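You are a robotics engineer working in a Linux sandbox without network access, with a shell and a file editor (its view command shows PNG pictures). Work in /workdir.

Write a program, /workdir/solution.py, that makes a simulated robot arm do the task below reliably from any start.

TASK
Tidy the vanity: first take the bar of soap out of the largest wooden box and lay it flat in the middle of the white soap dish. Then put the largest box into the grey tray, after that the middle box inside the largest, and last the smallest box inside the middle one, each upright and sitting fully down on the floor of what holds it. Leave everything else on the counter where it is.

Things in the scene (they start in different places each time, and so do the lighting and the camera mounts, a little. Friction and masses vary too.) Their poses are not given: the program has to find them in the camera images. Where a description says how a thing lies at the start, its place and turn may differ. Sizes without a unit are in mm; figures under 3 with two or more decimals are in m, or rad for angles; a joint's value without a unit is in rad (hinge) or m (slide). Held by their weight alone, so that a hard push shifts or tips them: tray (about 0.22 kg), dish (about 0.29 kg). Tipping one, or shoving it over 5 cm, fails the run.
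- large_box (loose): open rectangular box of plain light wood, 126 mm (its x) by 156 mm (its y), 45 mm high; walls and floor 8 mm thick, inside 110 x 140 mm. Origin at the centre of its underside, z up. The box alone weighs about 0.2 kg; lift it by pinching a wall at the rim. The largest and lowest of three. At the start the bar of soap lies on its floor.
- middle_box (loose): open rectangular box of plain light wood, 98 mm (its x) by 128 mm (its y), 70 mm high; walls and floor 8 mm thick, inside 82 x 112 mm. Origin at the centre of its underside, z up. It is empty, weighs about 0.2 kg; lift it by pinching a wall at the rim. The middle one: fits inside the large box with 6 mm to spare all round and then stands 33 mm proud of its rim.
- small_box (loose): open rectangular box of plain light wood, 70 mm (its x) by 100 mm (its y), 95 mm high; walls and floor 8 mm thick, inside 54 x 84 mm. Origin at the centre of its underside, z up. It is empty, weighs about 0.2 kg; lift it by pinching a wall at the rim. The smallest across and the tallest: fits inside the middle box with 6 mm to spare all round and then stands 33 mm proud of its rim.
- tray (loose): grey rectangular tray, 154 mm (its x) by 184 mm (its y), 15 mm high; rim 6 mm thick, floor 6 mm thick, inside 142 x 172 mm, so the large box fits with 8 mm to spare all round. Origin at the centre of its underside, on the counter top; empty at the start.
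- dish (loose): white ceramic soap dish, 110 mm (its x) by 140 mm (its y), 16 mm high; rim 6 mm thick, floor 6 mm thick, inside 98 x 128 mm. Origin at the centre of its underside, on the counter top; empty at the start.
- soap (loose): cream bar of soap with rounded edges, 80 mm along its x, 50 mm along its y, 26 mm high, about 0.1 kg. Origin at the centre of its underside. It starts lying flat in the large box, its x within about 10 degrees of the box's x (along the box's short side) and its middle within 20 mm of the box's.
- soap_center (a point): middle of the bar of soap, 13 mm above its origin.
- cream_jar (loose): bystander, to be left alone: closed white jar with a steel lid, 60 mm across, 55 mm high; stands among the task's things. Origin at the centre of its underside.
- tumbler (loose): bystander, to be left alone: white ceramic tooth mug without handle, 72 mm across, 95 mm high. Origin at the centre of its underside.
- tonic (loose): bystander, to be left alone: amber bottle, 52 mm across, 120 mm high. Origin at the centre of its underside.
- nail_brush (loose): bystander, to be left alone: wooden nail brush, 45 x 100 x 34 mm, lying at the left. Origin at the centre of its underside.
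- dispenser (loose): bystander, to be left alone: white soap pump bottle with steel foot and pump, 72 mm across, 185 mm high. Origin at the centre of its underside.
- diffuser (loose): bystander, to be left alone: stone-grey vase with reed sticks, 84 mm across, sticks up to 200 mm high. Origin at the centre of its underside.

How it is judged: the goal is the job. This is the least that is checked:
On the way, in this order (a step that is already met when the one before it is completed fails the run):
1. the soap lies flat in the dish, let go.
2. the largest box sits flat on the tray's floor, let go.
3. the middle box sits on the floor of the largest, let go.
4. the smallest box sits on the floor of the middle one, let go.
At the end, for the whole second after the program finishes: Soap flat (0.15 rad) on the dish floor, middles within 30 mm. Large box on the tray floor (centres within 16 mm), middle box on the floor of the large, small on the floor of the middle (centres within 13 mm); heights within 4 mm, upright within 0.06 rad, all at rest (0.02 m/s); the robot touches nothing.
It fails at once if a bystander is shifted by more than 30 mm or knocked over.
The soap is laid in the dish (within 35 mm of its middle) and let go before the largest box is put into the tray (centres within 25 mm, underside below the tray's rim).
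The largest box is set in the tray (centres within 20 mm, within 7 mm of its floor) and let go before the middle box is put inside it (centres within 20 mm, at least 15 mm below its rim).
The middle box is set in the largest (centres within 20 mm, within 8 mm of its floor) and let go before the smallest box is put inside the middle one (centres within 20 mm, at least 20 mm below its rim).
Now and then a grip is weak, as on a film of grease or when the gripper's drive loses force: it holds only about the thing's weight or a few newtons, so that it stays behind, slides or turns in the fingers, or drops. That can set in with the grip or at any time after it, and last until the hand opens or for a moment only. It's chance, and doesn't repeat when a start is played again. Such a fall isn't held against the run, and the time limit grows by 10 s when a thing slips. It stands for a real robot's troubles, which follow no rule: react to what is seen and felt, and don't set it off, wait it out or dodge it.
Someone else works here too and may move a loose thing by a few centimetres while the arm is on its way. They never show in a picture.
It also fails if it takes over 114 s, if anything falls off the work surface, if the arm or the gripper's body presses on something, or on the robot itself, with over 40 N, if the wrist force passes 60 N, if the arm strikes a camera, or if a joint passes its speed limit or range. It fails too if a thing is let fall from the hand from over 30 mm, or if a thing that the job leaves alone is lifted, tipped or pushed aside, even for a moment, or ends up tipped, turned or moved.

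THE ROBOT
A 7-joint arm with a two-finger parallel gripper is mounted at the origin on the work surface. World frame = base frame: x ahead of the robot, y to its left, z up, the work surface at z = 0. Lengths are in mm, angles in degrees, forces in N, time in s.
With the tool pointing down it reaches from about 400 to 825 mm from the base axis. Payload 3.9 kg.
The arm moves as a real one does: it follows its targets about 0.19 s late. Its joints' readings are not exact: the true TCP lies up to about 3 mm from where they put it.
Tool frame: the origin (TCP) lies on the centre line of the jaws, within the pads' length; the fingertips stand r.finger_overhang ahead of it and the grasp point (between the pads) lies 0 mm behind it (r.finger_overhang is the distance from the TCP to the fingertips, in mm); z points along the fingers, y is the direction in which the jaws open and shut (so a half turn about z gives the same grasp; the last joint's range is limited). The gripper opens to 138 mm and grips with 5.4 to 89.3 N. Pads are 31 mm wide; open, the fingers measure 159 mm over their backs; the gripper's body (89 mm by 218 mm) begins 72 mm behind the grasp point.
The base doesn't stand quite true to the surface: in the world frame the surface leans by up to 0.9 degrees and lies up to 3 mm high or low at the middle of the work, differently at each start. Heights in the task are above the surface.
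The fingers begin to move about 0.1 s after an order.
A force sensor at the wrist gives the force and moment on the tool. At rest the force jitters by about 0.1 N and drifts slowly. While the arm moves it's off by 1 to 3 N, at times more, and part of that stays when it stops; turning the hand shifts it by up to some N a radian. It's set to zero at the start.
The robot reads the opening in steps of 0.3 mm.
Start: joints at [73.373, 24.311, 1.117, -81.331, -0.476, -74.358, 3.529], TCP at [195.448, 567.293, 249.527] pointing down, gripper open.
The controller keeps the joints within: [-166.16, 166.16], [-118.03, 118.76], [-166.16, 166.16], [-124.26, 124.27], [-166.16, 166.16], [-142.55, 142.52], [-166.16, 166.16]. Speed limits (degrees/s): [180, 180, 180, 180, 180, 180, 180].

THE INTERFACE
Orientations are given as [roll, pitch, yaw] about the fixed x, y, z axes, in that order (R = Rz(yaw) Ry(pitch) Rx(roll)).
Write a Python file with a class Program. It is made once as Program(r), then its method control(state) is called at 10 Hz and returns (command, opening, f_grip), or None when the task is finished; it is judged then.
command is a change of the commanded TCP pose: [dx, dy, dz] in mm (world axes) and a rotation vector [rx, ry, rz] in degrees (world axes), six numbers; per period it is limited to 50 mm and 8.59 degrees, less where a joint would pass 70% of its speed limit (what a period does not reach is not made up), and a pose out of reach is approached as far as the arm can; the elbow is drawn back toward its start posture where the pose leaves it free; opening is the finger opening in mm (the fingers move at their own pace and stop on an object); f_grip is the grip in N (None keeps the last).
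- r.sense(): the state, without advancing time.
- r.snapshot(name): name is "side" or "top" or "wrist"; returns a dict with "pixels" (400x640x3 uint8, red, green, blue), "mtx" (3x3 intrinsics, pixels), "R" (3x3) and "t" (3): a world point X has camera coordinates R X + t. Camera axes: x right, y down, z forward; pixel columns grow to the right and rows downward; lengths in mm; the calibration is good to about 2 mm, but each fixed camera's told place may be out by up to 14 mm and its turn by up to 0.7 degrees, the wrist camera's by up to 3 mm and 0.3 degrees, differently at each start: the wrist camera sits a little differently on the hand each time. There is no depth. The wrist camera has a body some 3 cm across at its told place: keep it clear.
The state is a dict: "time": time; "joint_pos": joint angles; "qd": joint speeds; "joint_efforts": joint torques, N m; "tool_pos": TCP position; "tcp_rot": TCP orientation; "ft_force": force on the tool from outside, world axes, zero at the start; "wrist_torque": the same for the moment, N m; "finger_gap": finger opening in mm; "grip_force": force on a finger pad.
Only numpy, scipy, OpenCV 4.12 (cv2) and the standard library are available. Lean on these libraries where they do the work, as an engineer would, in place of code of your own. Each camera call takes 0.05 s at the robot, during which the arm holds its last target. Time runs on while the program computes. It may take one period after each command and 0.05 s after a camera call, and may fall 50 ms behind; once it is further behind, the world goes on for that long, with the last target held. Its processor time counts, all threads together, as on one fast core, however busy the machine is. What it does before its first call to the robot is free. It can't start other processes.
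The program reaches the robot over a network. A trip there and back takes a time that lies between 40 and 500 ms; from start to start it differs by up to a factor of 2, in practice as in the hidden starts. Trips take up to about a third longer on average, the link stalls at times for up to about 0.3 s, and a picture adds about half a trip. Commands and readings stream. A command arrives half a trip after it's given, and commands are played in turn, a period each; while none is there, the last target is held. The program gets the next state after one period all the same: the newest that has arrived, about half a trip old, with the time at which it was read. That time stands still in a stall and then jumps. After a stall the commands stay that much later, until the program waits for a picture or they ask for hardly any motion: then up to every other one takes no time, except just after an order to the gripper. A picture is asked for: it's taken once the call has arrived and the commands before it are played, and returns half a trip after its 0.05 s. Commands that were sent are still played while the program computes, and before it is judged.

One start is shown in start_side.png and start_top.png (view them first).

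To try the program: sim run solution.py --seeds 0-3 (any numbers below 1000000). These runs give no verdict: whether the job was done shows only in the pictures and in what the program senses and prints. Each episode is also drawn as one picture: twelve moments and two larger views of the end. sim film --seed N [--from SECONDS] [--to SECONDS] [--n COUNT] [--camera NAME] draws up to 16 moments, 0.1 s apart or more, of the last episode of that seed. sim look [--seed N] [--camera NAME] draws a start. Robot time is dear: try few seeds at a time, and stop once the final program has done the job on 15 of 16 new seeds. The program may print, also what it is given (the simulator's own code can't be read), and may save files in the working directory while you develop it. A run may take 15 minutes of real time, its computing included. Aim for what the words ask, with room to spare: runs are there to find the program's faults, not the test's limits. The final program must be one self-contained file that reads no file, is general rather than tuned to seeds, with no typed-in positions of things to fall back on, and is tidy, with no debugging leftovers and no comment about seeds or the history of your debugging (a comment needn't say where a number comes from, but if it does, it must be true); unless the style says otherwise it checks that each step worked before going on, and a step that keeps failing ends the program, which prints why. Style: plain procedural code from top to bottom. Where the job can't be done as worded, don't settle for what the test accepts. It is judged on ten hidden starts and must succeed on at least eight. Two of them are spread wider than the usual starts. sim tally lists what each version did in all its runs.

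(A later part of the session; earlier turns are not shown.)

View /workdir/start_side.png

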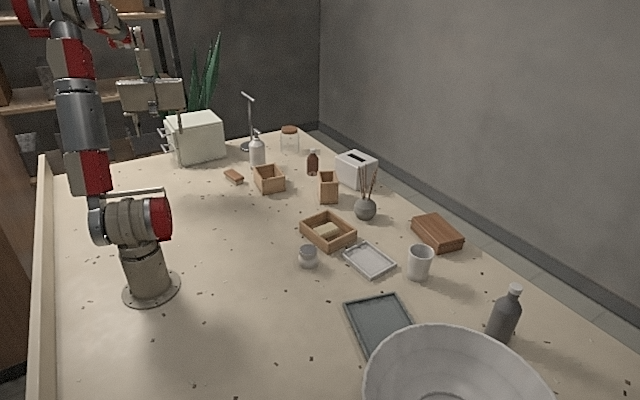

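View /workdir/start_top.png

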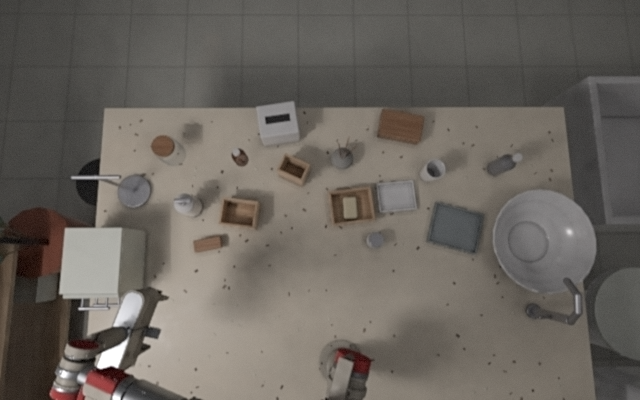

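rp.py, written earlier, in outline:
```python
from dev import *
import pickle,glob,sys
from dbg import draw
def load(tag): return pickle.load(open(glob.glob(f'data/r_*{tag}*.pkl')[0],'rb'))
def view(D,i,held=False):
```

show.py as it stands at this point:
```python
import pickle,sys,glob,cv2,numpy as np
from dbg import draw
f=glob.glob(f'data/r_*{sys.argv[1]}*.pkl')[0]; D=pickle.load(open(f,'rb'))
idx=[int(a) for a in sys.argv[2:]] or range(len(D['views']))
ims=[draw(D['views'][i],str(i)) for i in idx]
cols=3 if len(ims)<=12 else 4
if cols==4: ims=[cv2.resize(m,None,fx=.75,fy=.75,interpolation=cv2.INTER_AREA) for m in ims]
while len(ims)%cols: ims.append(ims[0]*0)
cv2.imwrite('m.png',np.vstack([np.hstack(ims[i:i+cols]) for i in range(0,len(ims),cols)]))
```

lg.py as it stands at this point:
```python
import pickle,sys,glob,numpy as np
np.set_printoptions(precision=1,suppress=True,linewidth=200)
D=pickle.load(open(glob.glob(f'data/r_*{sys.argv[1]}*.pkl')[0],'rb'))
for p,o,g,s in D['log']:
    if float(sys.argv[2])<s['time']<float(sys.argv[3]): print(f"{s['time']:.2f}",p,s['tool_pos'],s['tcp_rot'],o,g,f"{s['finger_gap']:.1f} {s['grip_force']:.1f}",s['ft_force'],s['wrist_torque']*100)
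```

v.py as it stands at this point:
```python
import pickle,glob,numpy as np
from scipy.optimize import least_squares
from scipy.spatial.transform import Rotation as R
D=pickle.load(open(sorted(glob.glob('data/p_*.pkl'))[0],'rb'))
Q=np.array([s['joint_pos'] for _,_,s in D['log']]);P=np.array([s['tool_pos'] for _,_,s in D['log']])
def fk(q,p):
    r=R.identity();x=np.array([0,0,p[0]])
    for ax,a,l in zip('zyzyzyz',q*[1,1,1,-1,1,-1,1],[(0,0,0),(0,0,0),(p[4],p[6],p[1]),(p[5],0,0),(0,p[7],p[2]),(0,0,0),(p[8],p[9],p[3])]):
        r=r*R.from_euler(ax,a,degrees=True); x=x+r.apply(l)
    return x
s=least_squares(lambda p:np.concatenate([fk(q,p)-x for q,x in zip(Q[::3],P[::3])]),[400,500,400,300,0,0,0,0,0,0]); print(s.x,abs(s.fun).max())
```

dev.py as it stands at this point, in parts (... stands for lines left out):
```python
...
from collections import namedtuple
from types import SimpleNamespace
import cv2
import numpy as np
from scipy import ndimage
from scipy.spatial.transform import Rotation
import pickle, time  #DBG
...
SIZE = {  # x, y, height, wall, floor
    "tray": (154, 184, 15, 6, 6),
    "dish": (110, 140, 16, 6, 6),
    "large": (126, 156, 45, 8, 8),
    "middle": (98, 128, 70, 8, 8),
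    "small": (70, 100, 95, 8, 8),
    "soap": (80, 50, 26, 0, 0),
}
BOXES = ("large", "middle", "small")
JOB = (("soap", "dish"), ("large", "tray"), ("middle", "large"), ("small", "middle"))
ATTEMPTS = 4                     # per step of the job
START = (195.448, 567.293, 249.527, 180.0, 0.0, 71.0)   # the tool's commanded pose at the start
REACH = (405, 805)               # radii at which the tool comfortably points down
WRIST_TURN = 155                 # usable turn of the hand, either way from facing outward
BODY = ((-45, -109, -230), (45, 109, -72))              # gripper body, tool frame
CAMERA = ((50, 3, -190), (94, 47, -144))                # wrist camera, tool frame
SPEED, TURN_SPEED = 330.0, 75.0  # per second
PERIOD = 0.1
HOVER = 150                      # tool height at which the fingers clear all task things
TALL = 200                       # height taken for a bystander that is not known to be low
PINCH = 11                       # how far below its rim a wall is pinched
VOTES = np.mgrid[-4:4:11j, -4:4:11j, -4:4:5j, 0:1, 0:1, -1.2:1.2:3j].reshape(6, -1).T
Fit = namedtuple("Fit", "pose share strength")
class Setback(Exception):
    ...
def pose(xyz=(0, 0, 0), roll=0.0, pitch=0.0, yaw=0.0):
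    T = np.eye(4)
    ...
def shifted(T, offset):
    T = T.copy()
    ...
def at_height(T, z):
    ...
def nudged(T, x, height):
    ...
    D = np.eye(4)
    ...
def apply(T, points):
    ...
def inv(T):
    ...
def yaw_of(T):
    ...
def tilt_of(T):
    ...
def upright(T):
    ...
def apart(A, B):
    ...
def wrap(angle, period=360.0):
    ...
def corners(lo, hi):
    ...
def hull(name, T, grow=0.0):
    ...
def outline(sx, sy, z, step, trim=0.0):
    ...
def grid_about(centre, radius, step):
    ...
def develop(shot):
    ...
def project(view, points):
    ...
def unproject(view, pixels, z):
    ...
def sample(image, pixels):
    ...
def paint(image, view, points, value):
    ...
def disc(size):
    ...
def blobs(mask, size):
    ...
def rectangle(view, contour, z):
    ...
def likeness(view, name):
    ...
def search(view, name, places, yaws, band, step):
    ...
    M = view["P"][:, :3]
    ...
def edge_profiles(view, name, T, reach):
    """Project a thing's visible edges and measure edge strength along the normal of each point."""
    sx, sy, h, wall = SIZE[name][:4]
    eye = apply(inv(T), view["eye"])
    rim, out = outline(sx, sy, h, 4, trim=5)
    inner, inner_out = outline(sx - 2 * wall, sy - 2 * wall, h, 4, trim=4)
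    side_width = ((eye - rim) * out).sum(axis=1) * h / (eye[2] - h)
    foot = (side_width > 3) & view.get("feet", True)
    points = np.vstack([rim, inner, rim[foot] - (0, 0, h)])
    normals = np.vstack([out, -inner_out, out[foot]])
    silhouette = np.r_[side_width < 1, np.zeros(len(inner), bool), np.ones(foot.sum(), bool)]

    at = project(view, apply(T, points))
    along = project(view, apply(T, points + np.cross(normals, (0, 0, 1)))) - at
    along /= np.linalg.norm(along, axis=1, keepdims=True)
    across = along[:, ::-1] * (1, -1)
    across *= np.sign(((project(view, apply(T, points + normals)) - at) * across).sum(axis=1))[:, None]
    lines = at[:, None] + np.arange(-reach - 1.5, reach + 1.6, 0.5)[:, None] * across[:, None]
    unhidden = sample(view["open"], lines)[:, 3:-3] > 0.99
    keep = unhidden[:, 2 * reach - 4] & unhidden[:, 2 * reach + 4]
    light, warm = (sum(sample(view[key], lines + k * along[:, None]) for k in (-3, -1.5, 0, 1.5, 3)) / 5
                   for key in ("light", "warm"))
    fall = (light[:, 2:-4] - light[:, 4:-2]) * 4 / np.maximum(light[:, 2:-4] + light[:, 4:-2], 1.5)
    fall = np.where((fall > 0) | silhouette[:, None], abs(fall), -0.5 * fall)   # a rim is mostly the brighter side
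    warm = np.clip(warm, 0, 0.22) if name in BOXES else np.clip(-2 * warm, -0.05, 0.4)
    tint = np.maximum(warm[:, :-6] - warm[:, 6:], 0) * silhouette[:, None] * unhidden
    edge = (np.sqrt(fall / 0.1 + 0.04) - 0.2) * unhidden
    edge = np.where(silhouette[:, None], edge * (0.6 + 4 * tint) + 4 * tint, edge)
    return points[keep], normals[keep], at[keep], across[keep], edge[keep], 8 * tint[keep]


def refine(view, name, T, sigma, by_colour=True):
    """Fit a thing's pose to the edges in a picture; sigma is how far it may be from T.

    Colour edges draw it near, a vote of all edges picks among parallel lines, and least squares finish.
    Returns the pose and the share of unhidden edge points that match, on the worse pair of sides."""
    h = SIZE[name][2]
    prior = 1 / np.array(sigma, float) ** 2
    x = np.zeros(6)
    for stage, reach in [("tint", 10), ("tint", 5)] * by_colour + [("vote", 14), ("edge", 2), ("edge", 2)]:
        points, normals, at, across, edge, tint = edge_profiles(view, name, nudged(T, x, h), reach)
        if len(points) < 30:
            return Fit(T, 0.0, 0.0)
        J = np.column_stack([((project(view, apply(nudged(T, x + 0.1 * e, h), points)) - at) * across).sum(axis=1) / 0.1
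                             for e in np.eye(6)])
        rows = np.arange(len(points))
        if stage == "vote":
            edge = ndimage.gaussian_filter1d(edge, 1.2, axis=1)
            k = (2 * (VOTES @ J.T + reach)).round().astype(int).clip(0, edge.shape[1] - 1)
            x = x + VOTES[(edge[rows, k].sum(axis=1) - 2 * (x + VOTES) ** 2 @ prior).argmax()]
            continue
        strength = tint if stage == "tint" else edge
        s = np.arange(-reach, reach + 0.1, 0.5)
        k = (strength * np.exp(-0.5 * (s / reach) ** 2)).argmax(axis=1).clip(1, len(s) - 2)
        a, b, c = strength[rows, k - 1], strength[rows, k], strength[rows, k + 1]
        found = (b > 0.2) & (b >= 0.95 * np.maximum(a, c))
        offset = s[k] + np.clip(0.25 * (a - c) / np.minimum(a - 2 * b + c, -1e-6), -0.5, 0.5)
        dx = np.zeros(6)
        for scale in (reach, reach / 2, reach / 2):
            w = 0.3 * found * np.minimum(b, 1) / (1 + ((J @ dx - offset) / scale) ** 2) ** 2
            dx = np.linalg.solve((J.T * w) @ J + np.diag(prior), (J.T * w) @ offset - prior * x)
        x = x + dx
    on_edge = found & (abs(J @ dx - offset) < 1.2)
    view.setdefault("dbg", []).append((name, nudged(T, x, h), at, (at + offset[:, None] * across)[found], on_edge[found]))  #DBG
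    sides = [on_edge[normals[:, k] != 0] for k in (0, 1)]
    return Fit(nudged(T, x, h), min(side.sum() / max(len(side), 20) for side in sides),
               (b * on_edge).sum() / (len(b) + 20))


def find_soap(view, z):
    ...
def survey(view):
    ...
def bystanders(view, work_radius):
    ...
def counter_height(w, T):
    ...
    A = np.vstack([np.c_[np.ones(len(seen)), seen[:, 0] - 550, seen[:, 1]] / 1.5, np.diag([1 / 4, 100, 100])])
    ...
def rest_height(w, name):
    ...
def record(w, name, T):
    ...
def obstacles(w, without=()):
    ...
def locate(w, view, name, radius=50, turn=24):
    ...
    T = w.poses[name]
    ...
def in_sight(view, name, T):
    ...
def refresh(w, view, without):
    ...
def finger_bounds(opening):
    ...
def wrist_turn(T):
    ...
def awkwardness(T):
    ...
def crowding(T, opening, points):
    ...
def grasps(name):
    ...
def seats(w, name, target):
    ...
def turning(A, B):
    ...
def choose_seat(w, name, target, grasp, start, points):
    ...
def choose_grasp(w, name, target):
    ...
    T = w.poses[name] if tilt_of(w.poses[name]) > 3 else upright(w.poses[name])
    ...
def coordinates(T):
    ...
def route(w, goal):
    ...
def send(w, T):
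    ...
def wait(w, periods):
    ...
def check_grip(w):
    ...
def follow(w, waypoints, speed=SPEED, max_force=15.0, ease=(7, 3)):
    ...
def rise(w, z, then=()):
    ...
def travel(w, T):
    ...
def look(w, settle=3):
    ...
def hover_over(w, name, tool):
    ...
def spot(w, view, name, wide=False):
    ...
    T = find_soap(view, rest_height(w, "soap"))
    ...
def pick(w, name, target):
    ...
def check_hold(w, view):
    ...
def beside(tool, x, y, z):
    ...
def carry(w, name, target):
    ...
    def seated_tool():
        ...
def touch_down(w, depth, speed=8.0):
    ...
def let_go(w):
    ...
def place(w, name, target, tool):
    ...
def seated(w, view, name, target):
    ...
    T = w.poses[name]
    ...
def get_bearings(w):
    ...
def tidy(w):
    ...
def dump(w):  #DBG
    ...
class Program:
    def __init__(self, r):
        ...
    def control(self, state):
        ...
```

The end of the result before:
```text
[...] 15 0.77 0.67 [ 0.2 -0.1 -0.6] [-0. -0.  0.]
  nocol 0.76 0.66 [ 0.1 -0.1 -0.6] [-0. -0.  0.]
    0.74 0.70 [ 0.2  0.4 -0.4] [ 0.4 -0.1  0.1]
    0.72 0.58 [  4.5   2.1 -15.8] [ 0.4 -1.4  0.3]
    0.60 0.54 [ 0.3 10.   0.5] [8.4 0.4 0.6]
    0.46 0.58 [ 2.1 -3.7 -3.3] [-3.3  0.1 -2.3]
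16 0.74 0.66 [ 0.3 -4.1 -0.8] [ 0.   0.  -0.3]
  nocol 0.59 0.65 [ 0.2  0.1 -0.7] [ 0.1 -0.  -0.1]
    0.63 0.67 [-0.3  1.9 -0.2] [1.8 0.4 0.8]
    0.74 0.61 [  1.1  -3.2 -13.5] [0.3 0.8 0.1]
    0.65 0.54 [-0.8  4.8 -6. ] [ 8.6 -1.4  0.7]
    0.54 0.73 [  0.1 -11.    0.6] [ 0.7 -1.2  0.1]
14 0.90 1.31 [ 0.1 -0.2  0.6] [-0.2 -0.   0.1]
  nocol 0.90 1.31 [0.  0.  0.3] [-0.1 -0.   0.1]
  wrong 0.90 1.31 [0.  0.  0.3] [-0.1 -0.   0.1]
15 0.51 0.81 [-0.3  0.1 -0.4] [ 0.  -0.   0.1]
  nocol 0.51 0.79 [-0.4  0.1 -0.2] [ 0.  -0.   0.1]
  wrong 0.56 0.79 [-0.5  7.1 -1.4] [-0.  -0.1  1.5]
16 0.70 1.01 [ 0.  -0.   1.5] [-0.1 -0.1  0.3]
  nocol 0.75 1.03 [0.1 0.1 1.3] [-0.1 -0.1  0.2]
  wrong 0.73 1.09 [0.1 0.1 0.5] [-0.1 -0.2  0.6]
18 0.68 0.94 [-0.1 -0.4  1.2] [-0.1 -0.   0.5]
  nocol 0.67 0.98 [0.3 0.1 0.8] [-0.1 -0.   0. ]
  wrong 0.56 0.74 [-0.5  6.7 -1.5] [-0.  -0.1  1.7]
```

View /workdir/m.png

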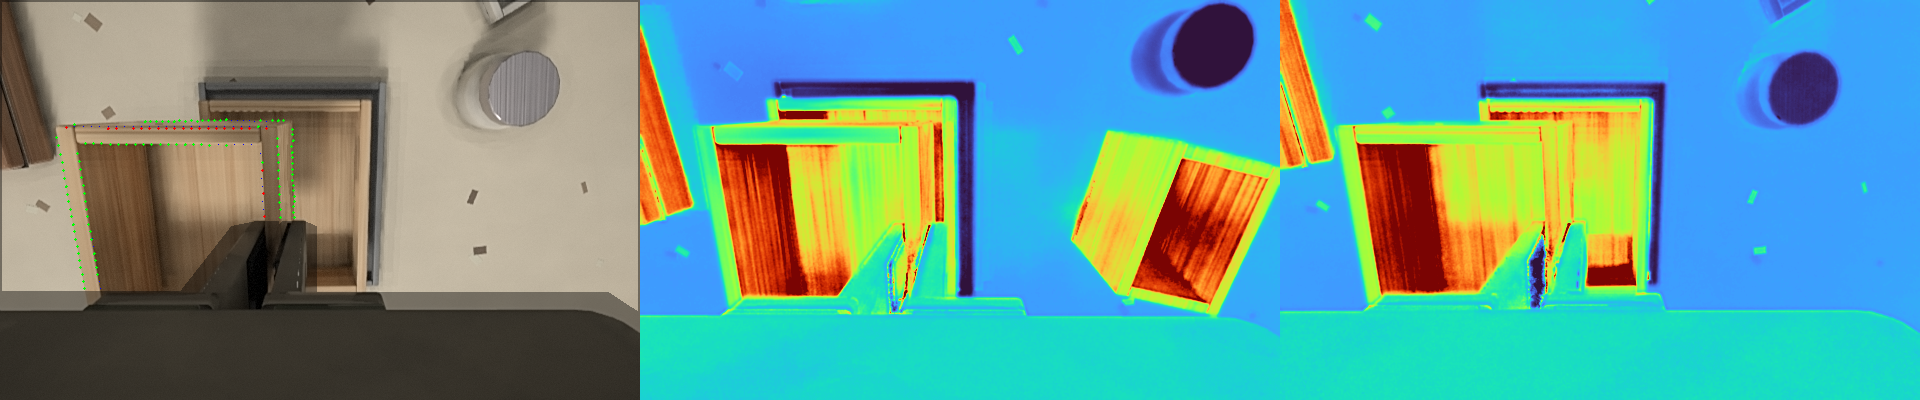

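```bash
cd /workdir; cat > bench.py <<'E'
from rp import *
import dev
rng=np.random.default_rng(0)
res={'held':[], 'target':[], 'nested':[]}
for f in sorted(glob.glob('data/r_*.pkl'))[:int(sys.argv[1]) if len(sys.argv)>1 else 99]:
    D=pickle.load(open(f,'rb')); first={}
    for i,V in enumerate(D['views'][1:],1):
        if not V['dbg']: continue
        n,T=V['dbg'][0][:2]; ih=inv(V['tool'])@T
        isheld=n in BOXES and T[2,3]>28 and np.hypot(*ih[:2,3])<85 and ih[2,3]<100
        if not isheld: continue
        first.setdefault(n,ih); v=view(D,i,True); e=v['tool']@first[n]
        t=refine(v,n,e,(2,2,2,.15,.15,1),False); al=[(0,'')]
        for sl,tu in ((6,0),(12,0),(18,0),(4,-10),(4,10)):
          for col in (0,1):
            a=refine(v,n,v['tool']@pose((0,0,sl),pitch=tu)@first[n],(4,1,6,.3,4,.5),bool(col))
            if np.linalg.norm(hull(n,a.pose)-hull(n,t.pose),axis=1).mean()>3.5: al.append((a.strength,show(a,e)))
        res['held'].append((max(al)[0]/t.strength,t.share,t.strength,f[7:13],i,n,show(t,e),max(al)[1]))
        v=view(D,i)
        for m in dict.fromkeys(d[0] for d in V['dbg'] if d[0]!=n):
            if m=='soap' or i+1>=len(D['views']): continue
            e=D['views'][i+1]['poses'][m]
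            if '215882' in f and m=='large': e=D['views'][15]['poses'][m]
            nest=m=='middle'; u=v|{'feet':not nest}
            t=refine(u,m,e,(2,2,2,.5,.5,1),False); al=[(0,'')]
            for d in ((8,0),(-8,0),(0,8),(0,-8),(14,0),(0,14),(0,-14),(-14,0)):
                a=refine(u,m,e@pose((*d,0)),(6,6,2,.5,.5,2),False)
                if apart(a.pose,t.pose)>3.5: al.append((a.strength,show(a,e)))
            res['nested' if nest else 'target'].append((max(al)[0]/max(t.strength,.01),t.share,t.strength,f[7:13],i,m,show(t,e),max(al)[1]))
for k,r in res.items():
    a=np.array([x[:3] for x in r]); print(k,len(r),'ratio mean %.2f'%a[:,0].mean(),'share min/med',a[:,1].min().round(2),np.median(a[:,1]).round(2),'strength',a[:,2].min().round(2),np.median(a[:,2]).round(2))
    for x in sorted(r)[-4:]: print('   %.2f'%x[0],*x[3:],sep=' | ')
E
export OMP_NUM_THREADS=1; python3 bench.py
python3 - <<'E'
s=open('dev.py').read()
def rep(a,b):
    global s
    assert s.count(a)>=1,a
    s=s.replace(a,b)
rep("np.arange(-reach - 1.5, reach + 1.6, 0.5)","np.arange(-reach - 2.5, reach + 2.6, 0.5)")
rep('sample(view["open"], lines)[:, 3:-3]','sample(view["open"], lines)[:, 5:-5]')
rep("(light[:, 2:-4] - light[:, 4:-2]) * 4 / np.maximum(light[:, 2:-4] + light[:, 4:-2], 1.5)","(light[:, 4:-6] - light[:, 6:-4]) * 4 / np.maximum(light[:, 4:-6] + light[:, 6:-4], 1.5)")
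rep("np.clip(warm, 0, 0.22) if name in BOXES","np.clip(warm, -0.15, 0.2) if name in BOXES")
rep("np.maximum(warm[:, :-6] - warm[:, 6:], 0) * silhouette","np.maximum(warm[:, :-10] - warm[:, 10:], 0) * silhouette")
rep("edge = (np.sqrt(fall / 0.1 + 0.04) - 0.2) * unhidden","edge = 1.5 * fall / (fall + 0.1) * unhidden")
rep("edge * (0.6 + 4 * tint) + 4 * tint","edge * (0.5 + 3 * tint) + 6 * tint")
open('dev.py','w').write(s)
E
python3 bench.py
```

```text
held 36 ratio mean 0.90 share min/med 0.58 0.76 strength 0.47 0.84
   1.02 | 215903 | 13 | middle | 0.60 0.96 [-0.1  0.1 -0.1] [-0.   0.1  0. ] | 0.63 0.98 [-1.1  0.7 -9.2] [ 0.  -0.2  0.1]
   1.03 | 215678 | 19 | small | 0.60 0.62 [ 0.   0.1 -0.4] [-0.  -0.   0.1] | 0.69 0.64 [ 6.7  1.  -7.4] [-0.2 -1.9  0. ]
   1.04 | 215882 | 15 | middle | 0.65 0.82 [ 0.2  0.2 -0.4] [-0.   0.   0.1] | 0.75 0.85 [-6.   0.6 -6.3] [0.  5.1 0.3]
   1.24 | 215903 | 20 | small | 0.68 0.69 [0.2 0.1 0.3] [ 0. -0. -0.] | 0.76 0.85 [7.3 0.2 1.6] [ 0.  -5.2  0.1]
target 25 ratio mean 0.88 share min/med 0.51 0.85 strength 0.7 1.12
   1.02 | 215903 | 20 | large | 0.89 1.19 [-0.   0.   1.1] [0. 0. 0.] | 0.91 1.21 [-0.  -7.2  0.4] [0.  0.1 0.1]
   1.02 | 215882 | 10 | tray | 0.73 1.08 [ 0.  -0.1 -0.6] [ 0. -0. -0.] | 0.15 1.10 [-0.1 16.2 -0.2] [ 0.  -0.   0.1]
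   1.09 | 215882 | 15 | large | 0.51 0.79 [-0.4  0.1 -0.2] [ 0.  -0.   0.1] | 0.68 0.86 [11.7  0.1 -0.2] [0.  0.  0.1]
   1.14 | 215877 | 10 | tray | 0.98 1.46 [-0.  0.  0.] [0. 0. 0.] | 0.92 1.66 [ 8.5 -0.   0. ] [ 0. -0. -0.]
nested 4 ratio mean 1.23 share min/med 0.52 0.68 strength 0.67 0.79
   1.08 | 215903 | 19 | middle | 0.80 0.83 [-0.  -0.   0.2] [-0. -0. -0.] | 0.57 0.90 [ 8.4 -2.9  1.4] [-0.  -0.   0.1]
   1.12 | 215903 | 20 | middle | 0.52 0.91 [-0.  -0.   0.4] [0.  0.  0.1] | 0.77 1.02 [-0.  14.2  0.6] [ 0.   0.  -0.3]
   1.26 | 215678 | 19 | middle | 0.83 0.76 [0.1 0.1 1. ] [ 0.1  0.  -0. ] | 0.69 0.95 [-13.    0.1   1.2] [ 0.1  0.  -0.2]
   1.45 | 215678 | 20 | middle | 0.57 0.67 [0.2 0.8 0.2] [-0.   0.  -0.4] | 0.82 0.97 [  0.2 -11.1   0. ] [ 0.   0.  -0.4]
held 36 ratio mean 0.92 share min/med 0.58 0.79 strength 0.45 0.83
   1.14 | 215903 | 18 | small | 0.67 0.71 [-0.1 -0.2  0. ] [-0.1 -0.  -0. ] | 0.89 0.81 [ 0.  -0.6 -3.5] [-0.1 -1.8 -0. ]
   1.16 | 215903 | 19 | small | 0.67 0.62 [-0.1 -0.   0.1] [-0. -0. -0.] | 0.86 0.72 [ 0.  -0.4 -2.9] [ 0.  -1.5 -0. ]
   1.20 | 215903 | 20 | small | 0.64 0.57 [0.1 0.1 0.3] [ 0.  -0.  -0.1] | 0.72 0.69 [ 0.2 -0.2 -2.8] [ 0.1 -1.6 -0. ]
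   1.33 | 215903 | 15 | middle | 0.59 0.55 [ 0.1 -0.3 -1. ] [ 0. -0.  0.] | 0.51 0.73 [16.2 -0.5  2.9] [ -0. -11.   0.]
target 25 ratio mean 0.83 share min/med 0.55 0.91 strength 0.56 1.35
   0.99 | 215678 | 15 | large | 0.70 1.03 [ 0.  -0.1  0.5] [-0.  0.  0.] | 0.85 1.02 [ 8.1 -0.1  0.2] [-0.   0.   0.1]
   1.05 | 215882 | 18 | large | 0.65 0.93 [-0.1 -0.4 -0. ] [ 0.  -0.   0.2] | 0.87 0.97 [ 8.8 -0.4  0.1] [ 0.  -0.   0.1]
   1.07 | 215877 | 10 | tray | 0.98 1.56 [-0.  -0.   0.1] [-0.  0.  0.] | 0.92 1.68 [ 8.9 -0.   0.1] [ 0.  0. -0.]
   1.18 | 215903 | 15 | large | 0.62 0.56 [-0.1  1.8  0.7] [ 0.  -0.  -0.2] | 0.71 0.66 [-0.2 -5.8  0. ] [ 0.  -0.  -0.4]
nested 4 ratio mean 1.44 share min/med 0.52 0.71 strength 0.61 0.62
   1.32 | 215903 | 20 | middle | 0.52 0.62 [-0.1 -1.3  0.4] [ 0.  -0.  -0.3] | 0.38 0.82 [11.6 -1.5 -0.2] [ 0.   0.  -0.5]
   1.42 | 215903 | 19 | middle | 0.91 0.70 [-0.  -0.3  1.2] [-0.1 -0.  -0.1] | 0.74 0.99 [ 8.6 -0.3  1.6] [-0.1 -0.  -0.1]
   1.51 | 215678 | 20 | middle | 0.57 0.61 [-0.1  0.8  0. ] [0. 0. 0.] | 0.65 0.92 [  0.3 -11.1  -0.2] [ 0.   0.  -0.5]
   1.52 | 215678 | 19 | middle | 0.86 0.62 [ 0.  -0.   0.8] [ 0. -0.  0.] | 0.59 0.95 [-13.9   0.1   0.9] [ 0.1  0.  -0.2]
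```

```bash
cd /workdir; python3 show.py 215903 0 9 10 11 13 14 15 16 18 19 20 21; python3 lg.py 215903 36.2 38.4;
```

View /workdir/m.png

```text
36.27 [ 347.6 -273.7   42. ] [ 347.6 -273.6   51.1] [-179.8    0.3  -79.9] 0 22 8.0 22.0 [-1.9  0.  -2. ] [-6.7 18.7  2.2]
36.35 [ 347.6 -273.7   41.2] [ 347.5 -273.6   48.5] [-179.8    0.3  -79.9] 0 22 8.0 22.0 [-1.8  0.2 -2.7] [-6.4 18.5  2.2]
36.45 [ 347.6 -273.7   40.4] [ 347.6 -273.6   46. ] [-179.8    0.3  -79.9] 0 22 8.0 22.0 [-2.1 -0.6 -2.5] [-7.  18.6  1.7]
36.45 [ 347.6 -273.7   39.6] [ 347.6 -273.6   46. ] [-179.8    0.3  -79.9] 0 22 8.0 22.0 [-2.1 -0.6 -2.5] [-7.  18.6  1.7]
36.66 [ 347.6 -273.7   38.8] [ 347.6 -273.7   43.5] [-179.8    0.3  -79.9] 0 22 8.0 22.0 [-1.9  0.3 -2.6] [-6.  19.1  2.1]
36.77 [ 347.6 -273.7   38. ] [ 347.6 -273.7   42.7] [-179.8    0.3  -79.9] 0 22 8.0 22.0 [-2.   0.7 -0.8] [-9.5 21.4  2.3]
36.88 [ 347.6 -273.7   42.5] [ 347.9 -273.9   42.5] [-179.7    0.3  -79.9] 0 22 8.0 22.0 [-2.   0.7  1.8] [-16.9  24.3  -0.2]
36.96 [ 347.6 -273.7   42.5] [ 348.  -274.    42.3] [-179.7    0.3  -79.9] 20 22 8.0 22.0 [-2.2  1.5  5.5] [-12.2  26.5   0.4]
37.06 [ 347.6 -273.7   42.5] [ 348.1 -274.    42.2] [-179.7    0.3  -79.9] 20 22 8.0 22.0 [-3.3  2.5 12.8] [10.4 53.1 -0.2]
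37.17 [ 347.6 -273.7   42.5] [ 348.1 -274.    42.2] [-179.7    0.3  -79.9] 20 22 8.0 22.0 [-4.6  3.5 19.5] [31.9 79.1 -1.6]
37.27 [ 347.6 -273.7   42.5] [ 348.2 -274.    42.2] [-179.7    0.3  -79.9] 20 22 8.0 22.0 [-5.5  4.3 25.9] [ 53.1 104.1  -2.4]
37.35 [ 347.6 -273.7   42.5] [ 348.2 -274.    42.1] [-179.8    0.3  -79.8] 20 22 8.0 22.0 [-5.7  4.4 27.3] [ 55.9 110.2  -3.3]
37.49 [ 347.6 -273.7   42.9] [ 349.9 -275.    40.2] [-179.5    0.1  -79.8] 20 22 13.4 0.0 [ 1.  -0.7 -4.1] [-10.1 -10.    2.7]
37.57 [ 347.6 -273.7   43.9] [ 349.  -275.    41.5] [-179.6    0.1  -79.9] 20 22 18.6 0.0 [-1.7 -0.3  2.8] [-0.9  8.1  1.4]
37.63 [ 347.6 -273.7   45.6] [ 348.3 -274.    40.7] [-179.7    0.3  -79.9] 20 22 19.5 0.0 [-1.3  0.3 -1.9] [0.4 5.7 0.4]
37.78 [ 347.6 -273.7   47.9] [ 346.9 -273.2   41.4] [-179.9    0.5  -79.9] 20 22 19.8 0.0 [-1.6 -0.   1.3] [-6.9  6.   0.2]
37.88 [ 347.6 -273.7   51.2] [ 347.8 -273.9   41.2] [-179.8    0.3  -79.9] 20 22 19.8 0.0 [-1.8  0.2  0.9] [-2.4  8.2  1.6]
37.96 [ 347.6 -273.7   56.3] [ 348.  -274.    40.7] [-179.7    0.3  -79.9] 20 22 19.8 0.0 [-0.7 -0.1 -1.3] [-5.3  0.6  0.9]
38.08 [ 347.6 -273.7   63.5] [ 346.8 -273.    41.3] [-179.9    0.5  -79.9] 20 22 19.8 0.0 [-1.8  0.3 -0.5] [-1.5  7.7  1.4]
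38.17 [ 347.6 -273.7   73.4] [ 346.9 -272.9   42.3] [-179.8    0.5  -79.9] 20 22 19.8 0.0 [-1.5  0.5 -0.6] [-4.3  4.9  1.8]
38.27 [ 347.6 -273.7   86.5] [ 346.4 -272.3   43.8] [-179.8    0.5  -79.9] 20 22 19.8 0.0 [-1.7  0.2 -0.3] [-4.7  5.   1.9]
38.36 [ 347.6 -273.7  102.4] [ 346.  -271.5   45.4] [-179.9    0.6  -79.9] 20 22 19.8 0.0 [-1.2  0.  -0.2] [-6.   5.6  1. ]
```

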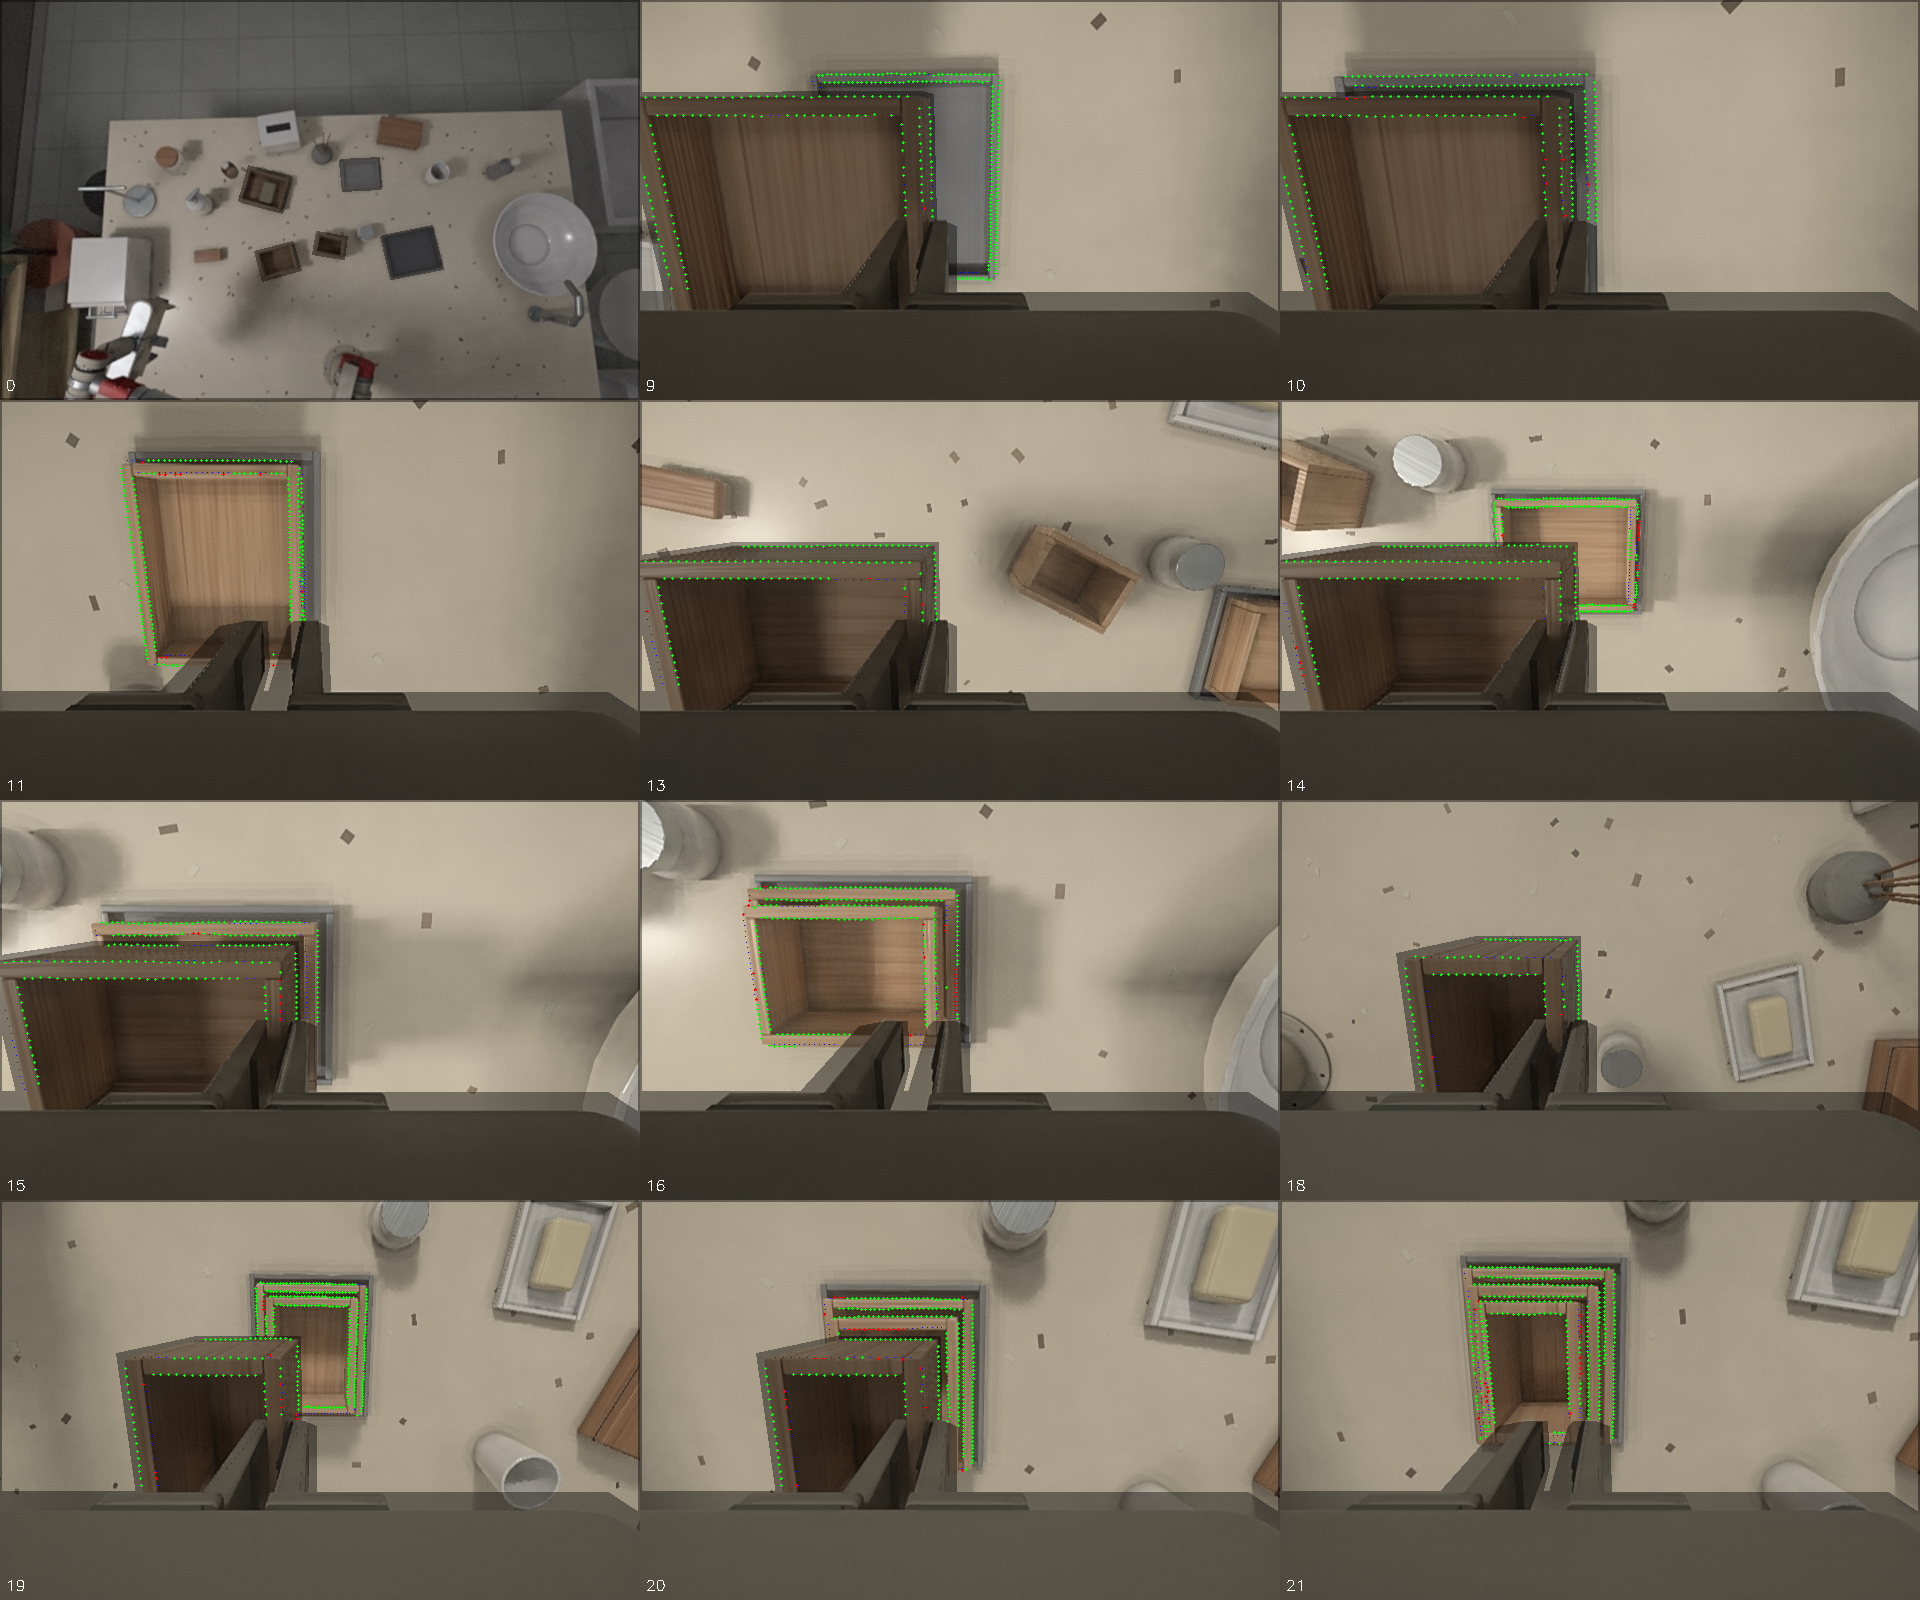

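```bash
cd /workdir; python3 - <<'E'
s=open('dev.py').read()
def rep(a,b):
    global s
    assert s.count(a)>=1,a
    s=s.replace(a,b)
rep("    return points[keep], normals[keep], at[keep], across[keep], edge[keep], 8 * tint[keep]",
"""    material = np.clip((warm - 0.05) / 0.07, 0, 1)
    clash = (1.5 * (1 - material[:, :-10]) + 0.5 * material[:, 10:]) * silhouette[:, None] * unhidden
    return points[keep], normals[keep], at[keep], across[keep], edge[keep], 8 * tint[keep], clash[keep]""")
rep("edge, tint = edge_profiles","edge, tint, clash = edge_profiles")
rep("edge = ndimage.gaussian_filter1d(edge, 1.2, axis=1)","edge = ndimage.gaussian_filter1d(edge - clash, 1.2, axis=1)")
rep("(b * on_edge).sum() / (len(b) + 20))","(b * on_edge - clash[:, 2 * reach]).sum() / 100)")
open('dev.py','w').write(s)
E
export OMP_NUM_THREADS=1; python3 bench.py; cat > v.py <<'E'
from rp import *
D=load(sys.argv[1]); V=D['views'][0]; im=V['pixels'][...,::-1].copy(); o=V['others']
q=project(V,o*(1,1,0)).astype(int); ok=(q[:,0]>0)&(q[:,0]<640)&(q[:,1]>0)&(q[:,1]<400)
im=cv2.resize(im,None,fx=3,fy=3)
for (a,b),z in zip(q[ok],o[ok,2]): cv2.circle(im,(3*a,3*b),1,(0,0,255) if z>100 else (0,255,0) if z>50 else (255,0,0))
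cv2.imwrite('m.png',im[250:950,400:1700])
E
python3 v.py 215903
```

View /workdir/m.png

```text
held 36 ratio mean 0.94 share min/med 0.52 0.79 strength 0.52 1.15
   1.19 | 215903 | 18 | small | 0.67 0.71 [-0.1 -0.2  0. ] [-0.1 -0.  -0. ] | 0.89 0.84 [ 0.  -0.6 -3.5] [-0.1 -1.8 -0. ]
   1.19 | 215903 | 19 | small | 0.67 0.70 [-0.1 -0.   0.1] [-0. -0. -0.] | 0.86 0.83 [ 0.  -0.4 -2.9] [ 0.  -1.5 -0. ]
   1.29 | 215903 | 20 | small | 0.64 0.58 [0.1 0.1 0.3] [ 0.  -0.  -0.1] | 0.72 0.74 [ 0.2 -0.2 -2.8] [ 0.1 -1.6 -0. ]
   1.56 | 215903 | 15 | middle | 0.52 0.68 [ 0.1 -0.3 -1.1] [-0.  -0.   0.1] | 0.47 1.06 [16.1 -0.3 -0.7] [ -0.  -11.4   0. ]
target 25 ratio mean 0.65 share min/med 0.55 0.91 strength 0.75 2.09
   0.78 | 215903 | 20 | large | 0.96 2.09 [-0.1  0.3  1.9] [ 0.1  0.1 -0. ] | 0.53 1.64 [-0.1  6.8  1.4] [ 0.1  0.1 -0. ]
   0.79 | 215678 | 15 | large | 0.70 1.31 [ 0.  -0.1  0.5] [-0.  0.  0.] | 0.85 1.03 [ 8.1 -0.1  0.2] [-0.   0.   0.1]
   0.88 | 215877 | 10 | tray | 0.98 2.20 [-0.  -0.   0.1] [-0.  0.  0.] | 0.92 1.94 [ 8.9 -0.   0.1] [ 0.  0. -0.]
   1.01 | 215678 | 14 | large | 0.78 1.95 [ 0.1 -2.1  3. ] [ 0.   0.  -0.3] | 0.62 1.96 [-4.1 -2.1  2.4] [ 0.2  0.  -0.3]
nested 4 ratio mean 1.87 share min/med 0.52 0.71 strength 0.68 0.68
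   1.69 | 215678 | 20 | middle | 0.57 0.68 [-0.1  0.8  0. ] [0. 0. 0.] | 0.36 1.15 [-15.2   0.9  -0.4] [-0.  -0.  -0.3]
   1.69 | 215903 | 20 | middle | 0.52 0.68 [-0.1 -1.3  0.4] [ 0.  -0.  -0.3] | 0.38 1.15 [11.6 -1.5 -0.3] [ 0.   0.  -0.5]
   1.97 | 215903 | 19 | middle | 0.91 0.80 [-0.  -0.3  1.2] [-0.1 -0.  -0.1] | 0.59 1.57 [ 8.5 -3.3  0.5] [-0. -0.  0.]
   2.11 | 215678 | 19 | middle | 0.86 0.69 [ 0.  -0.   0.8] [ 0. -0.  0.] | 0.59 1.45 [-13.9   0.1   0.9] [ 0.1  0.  -0.2]
```

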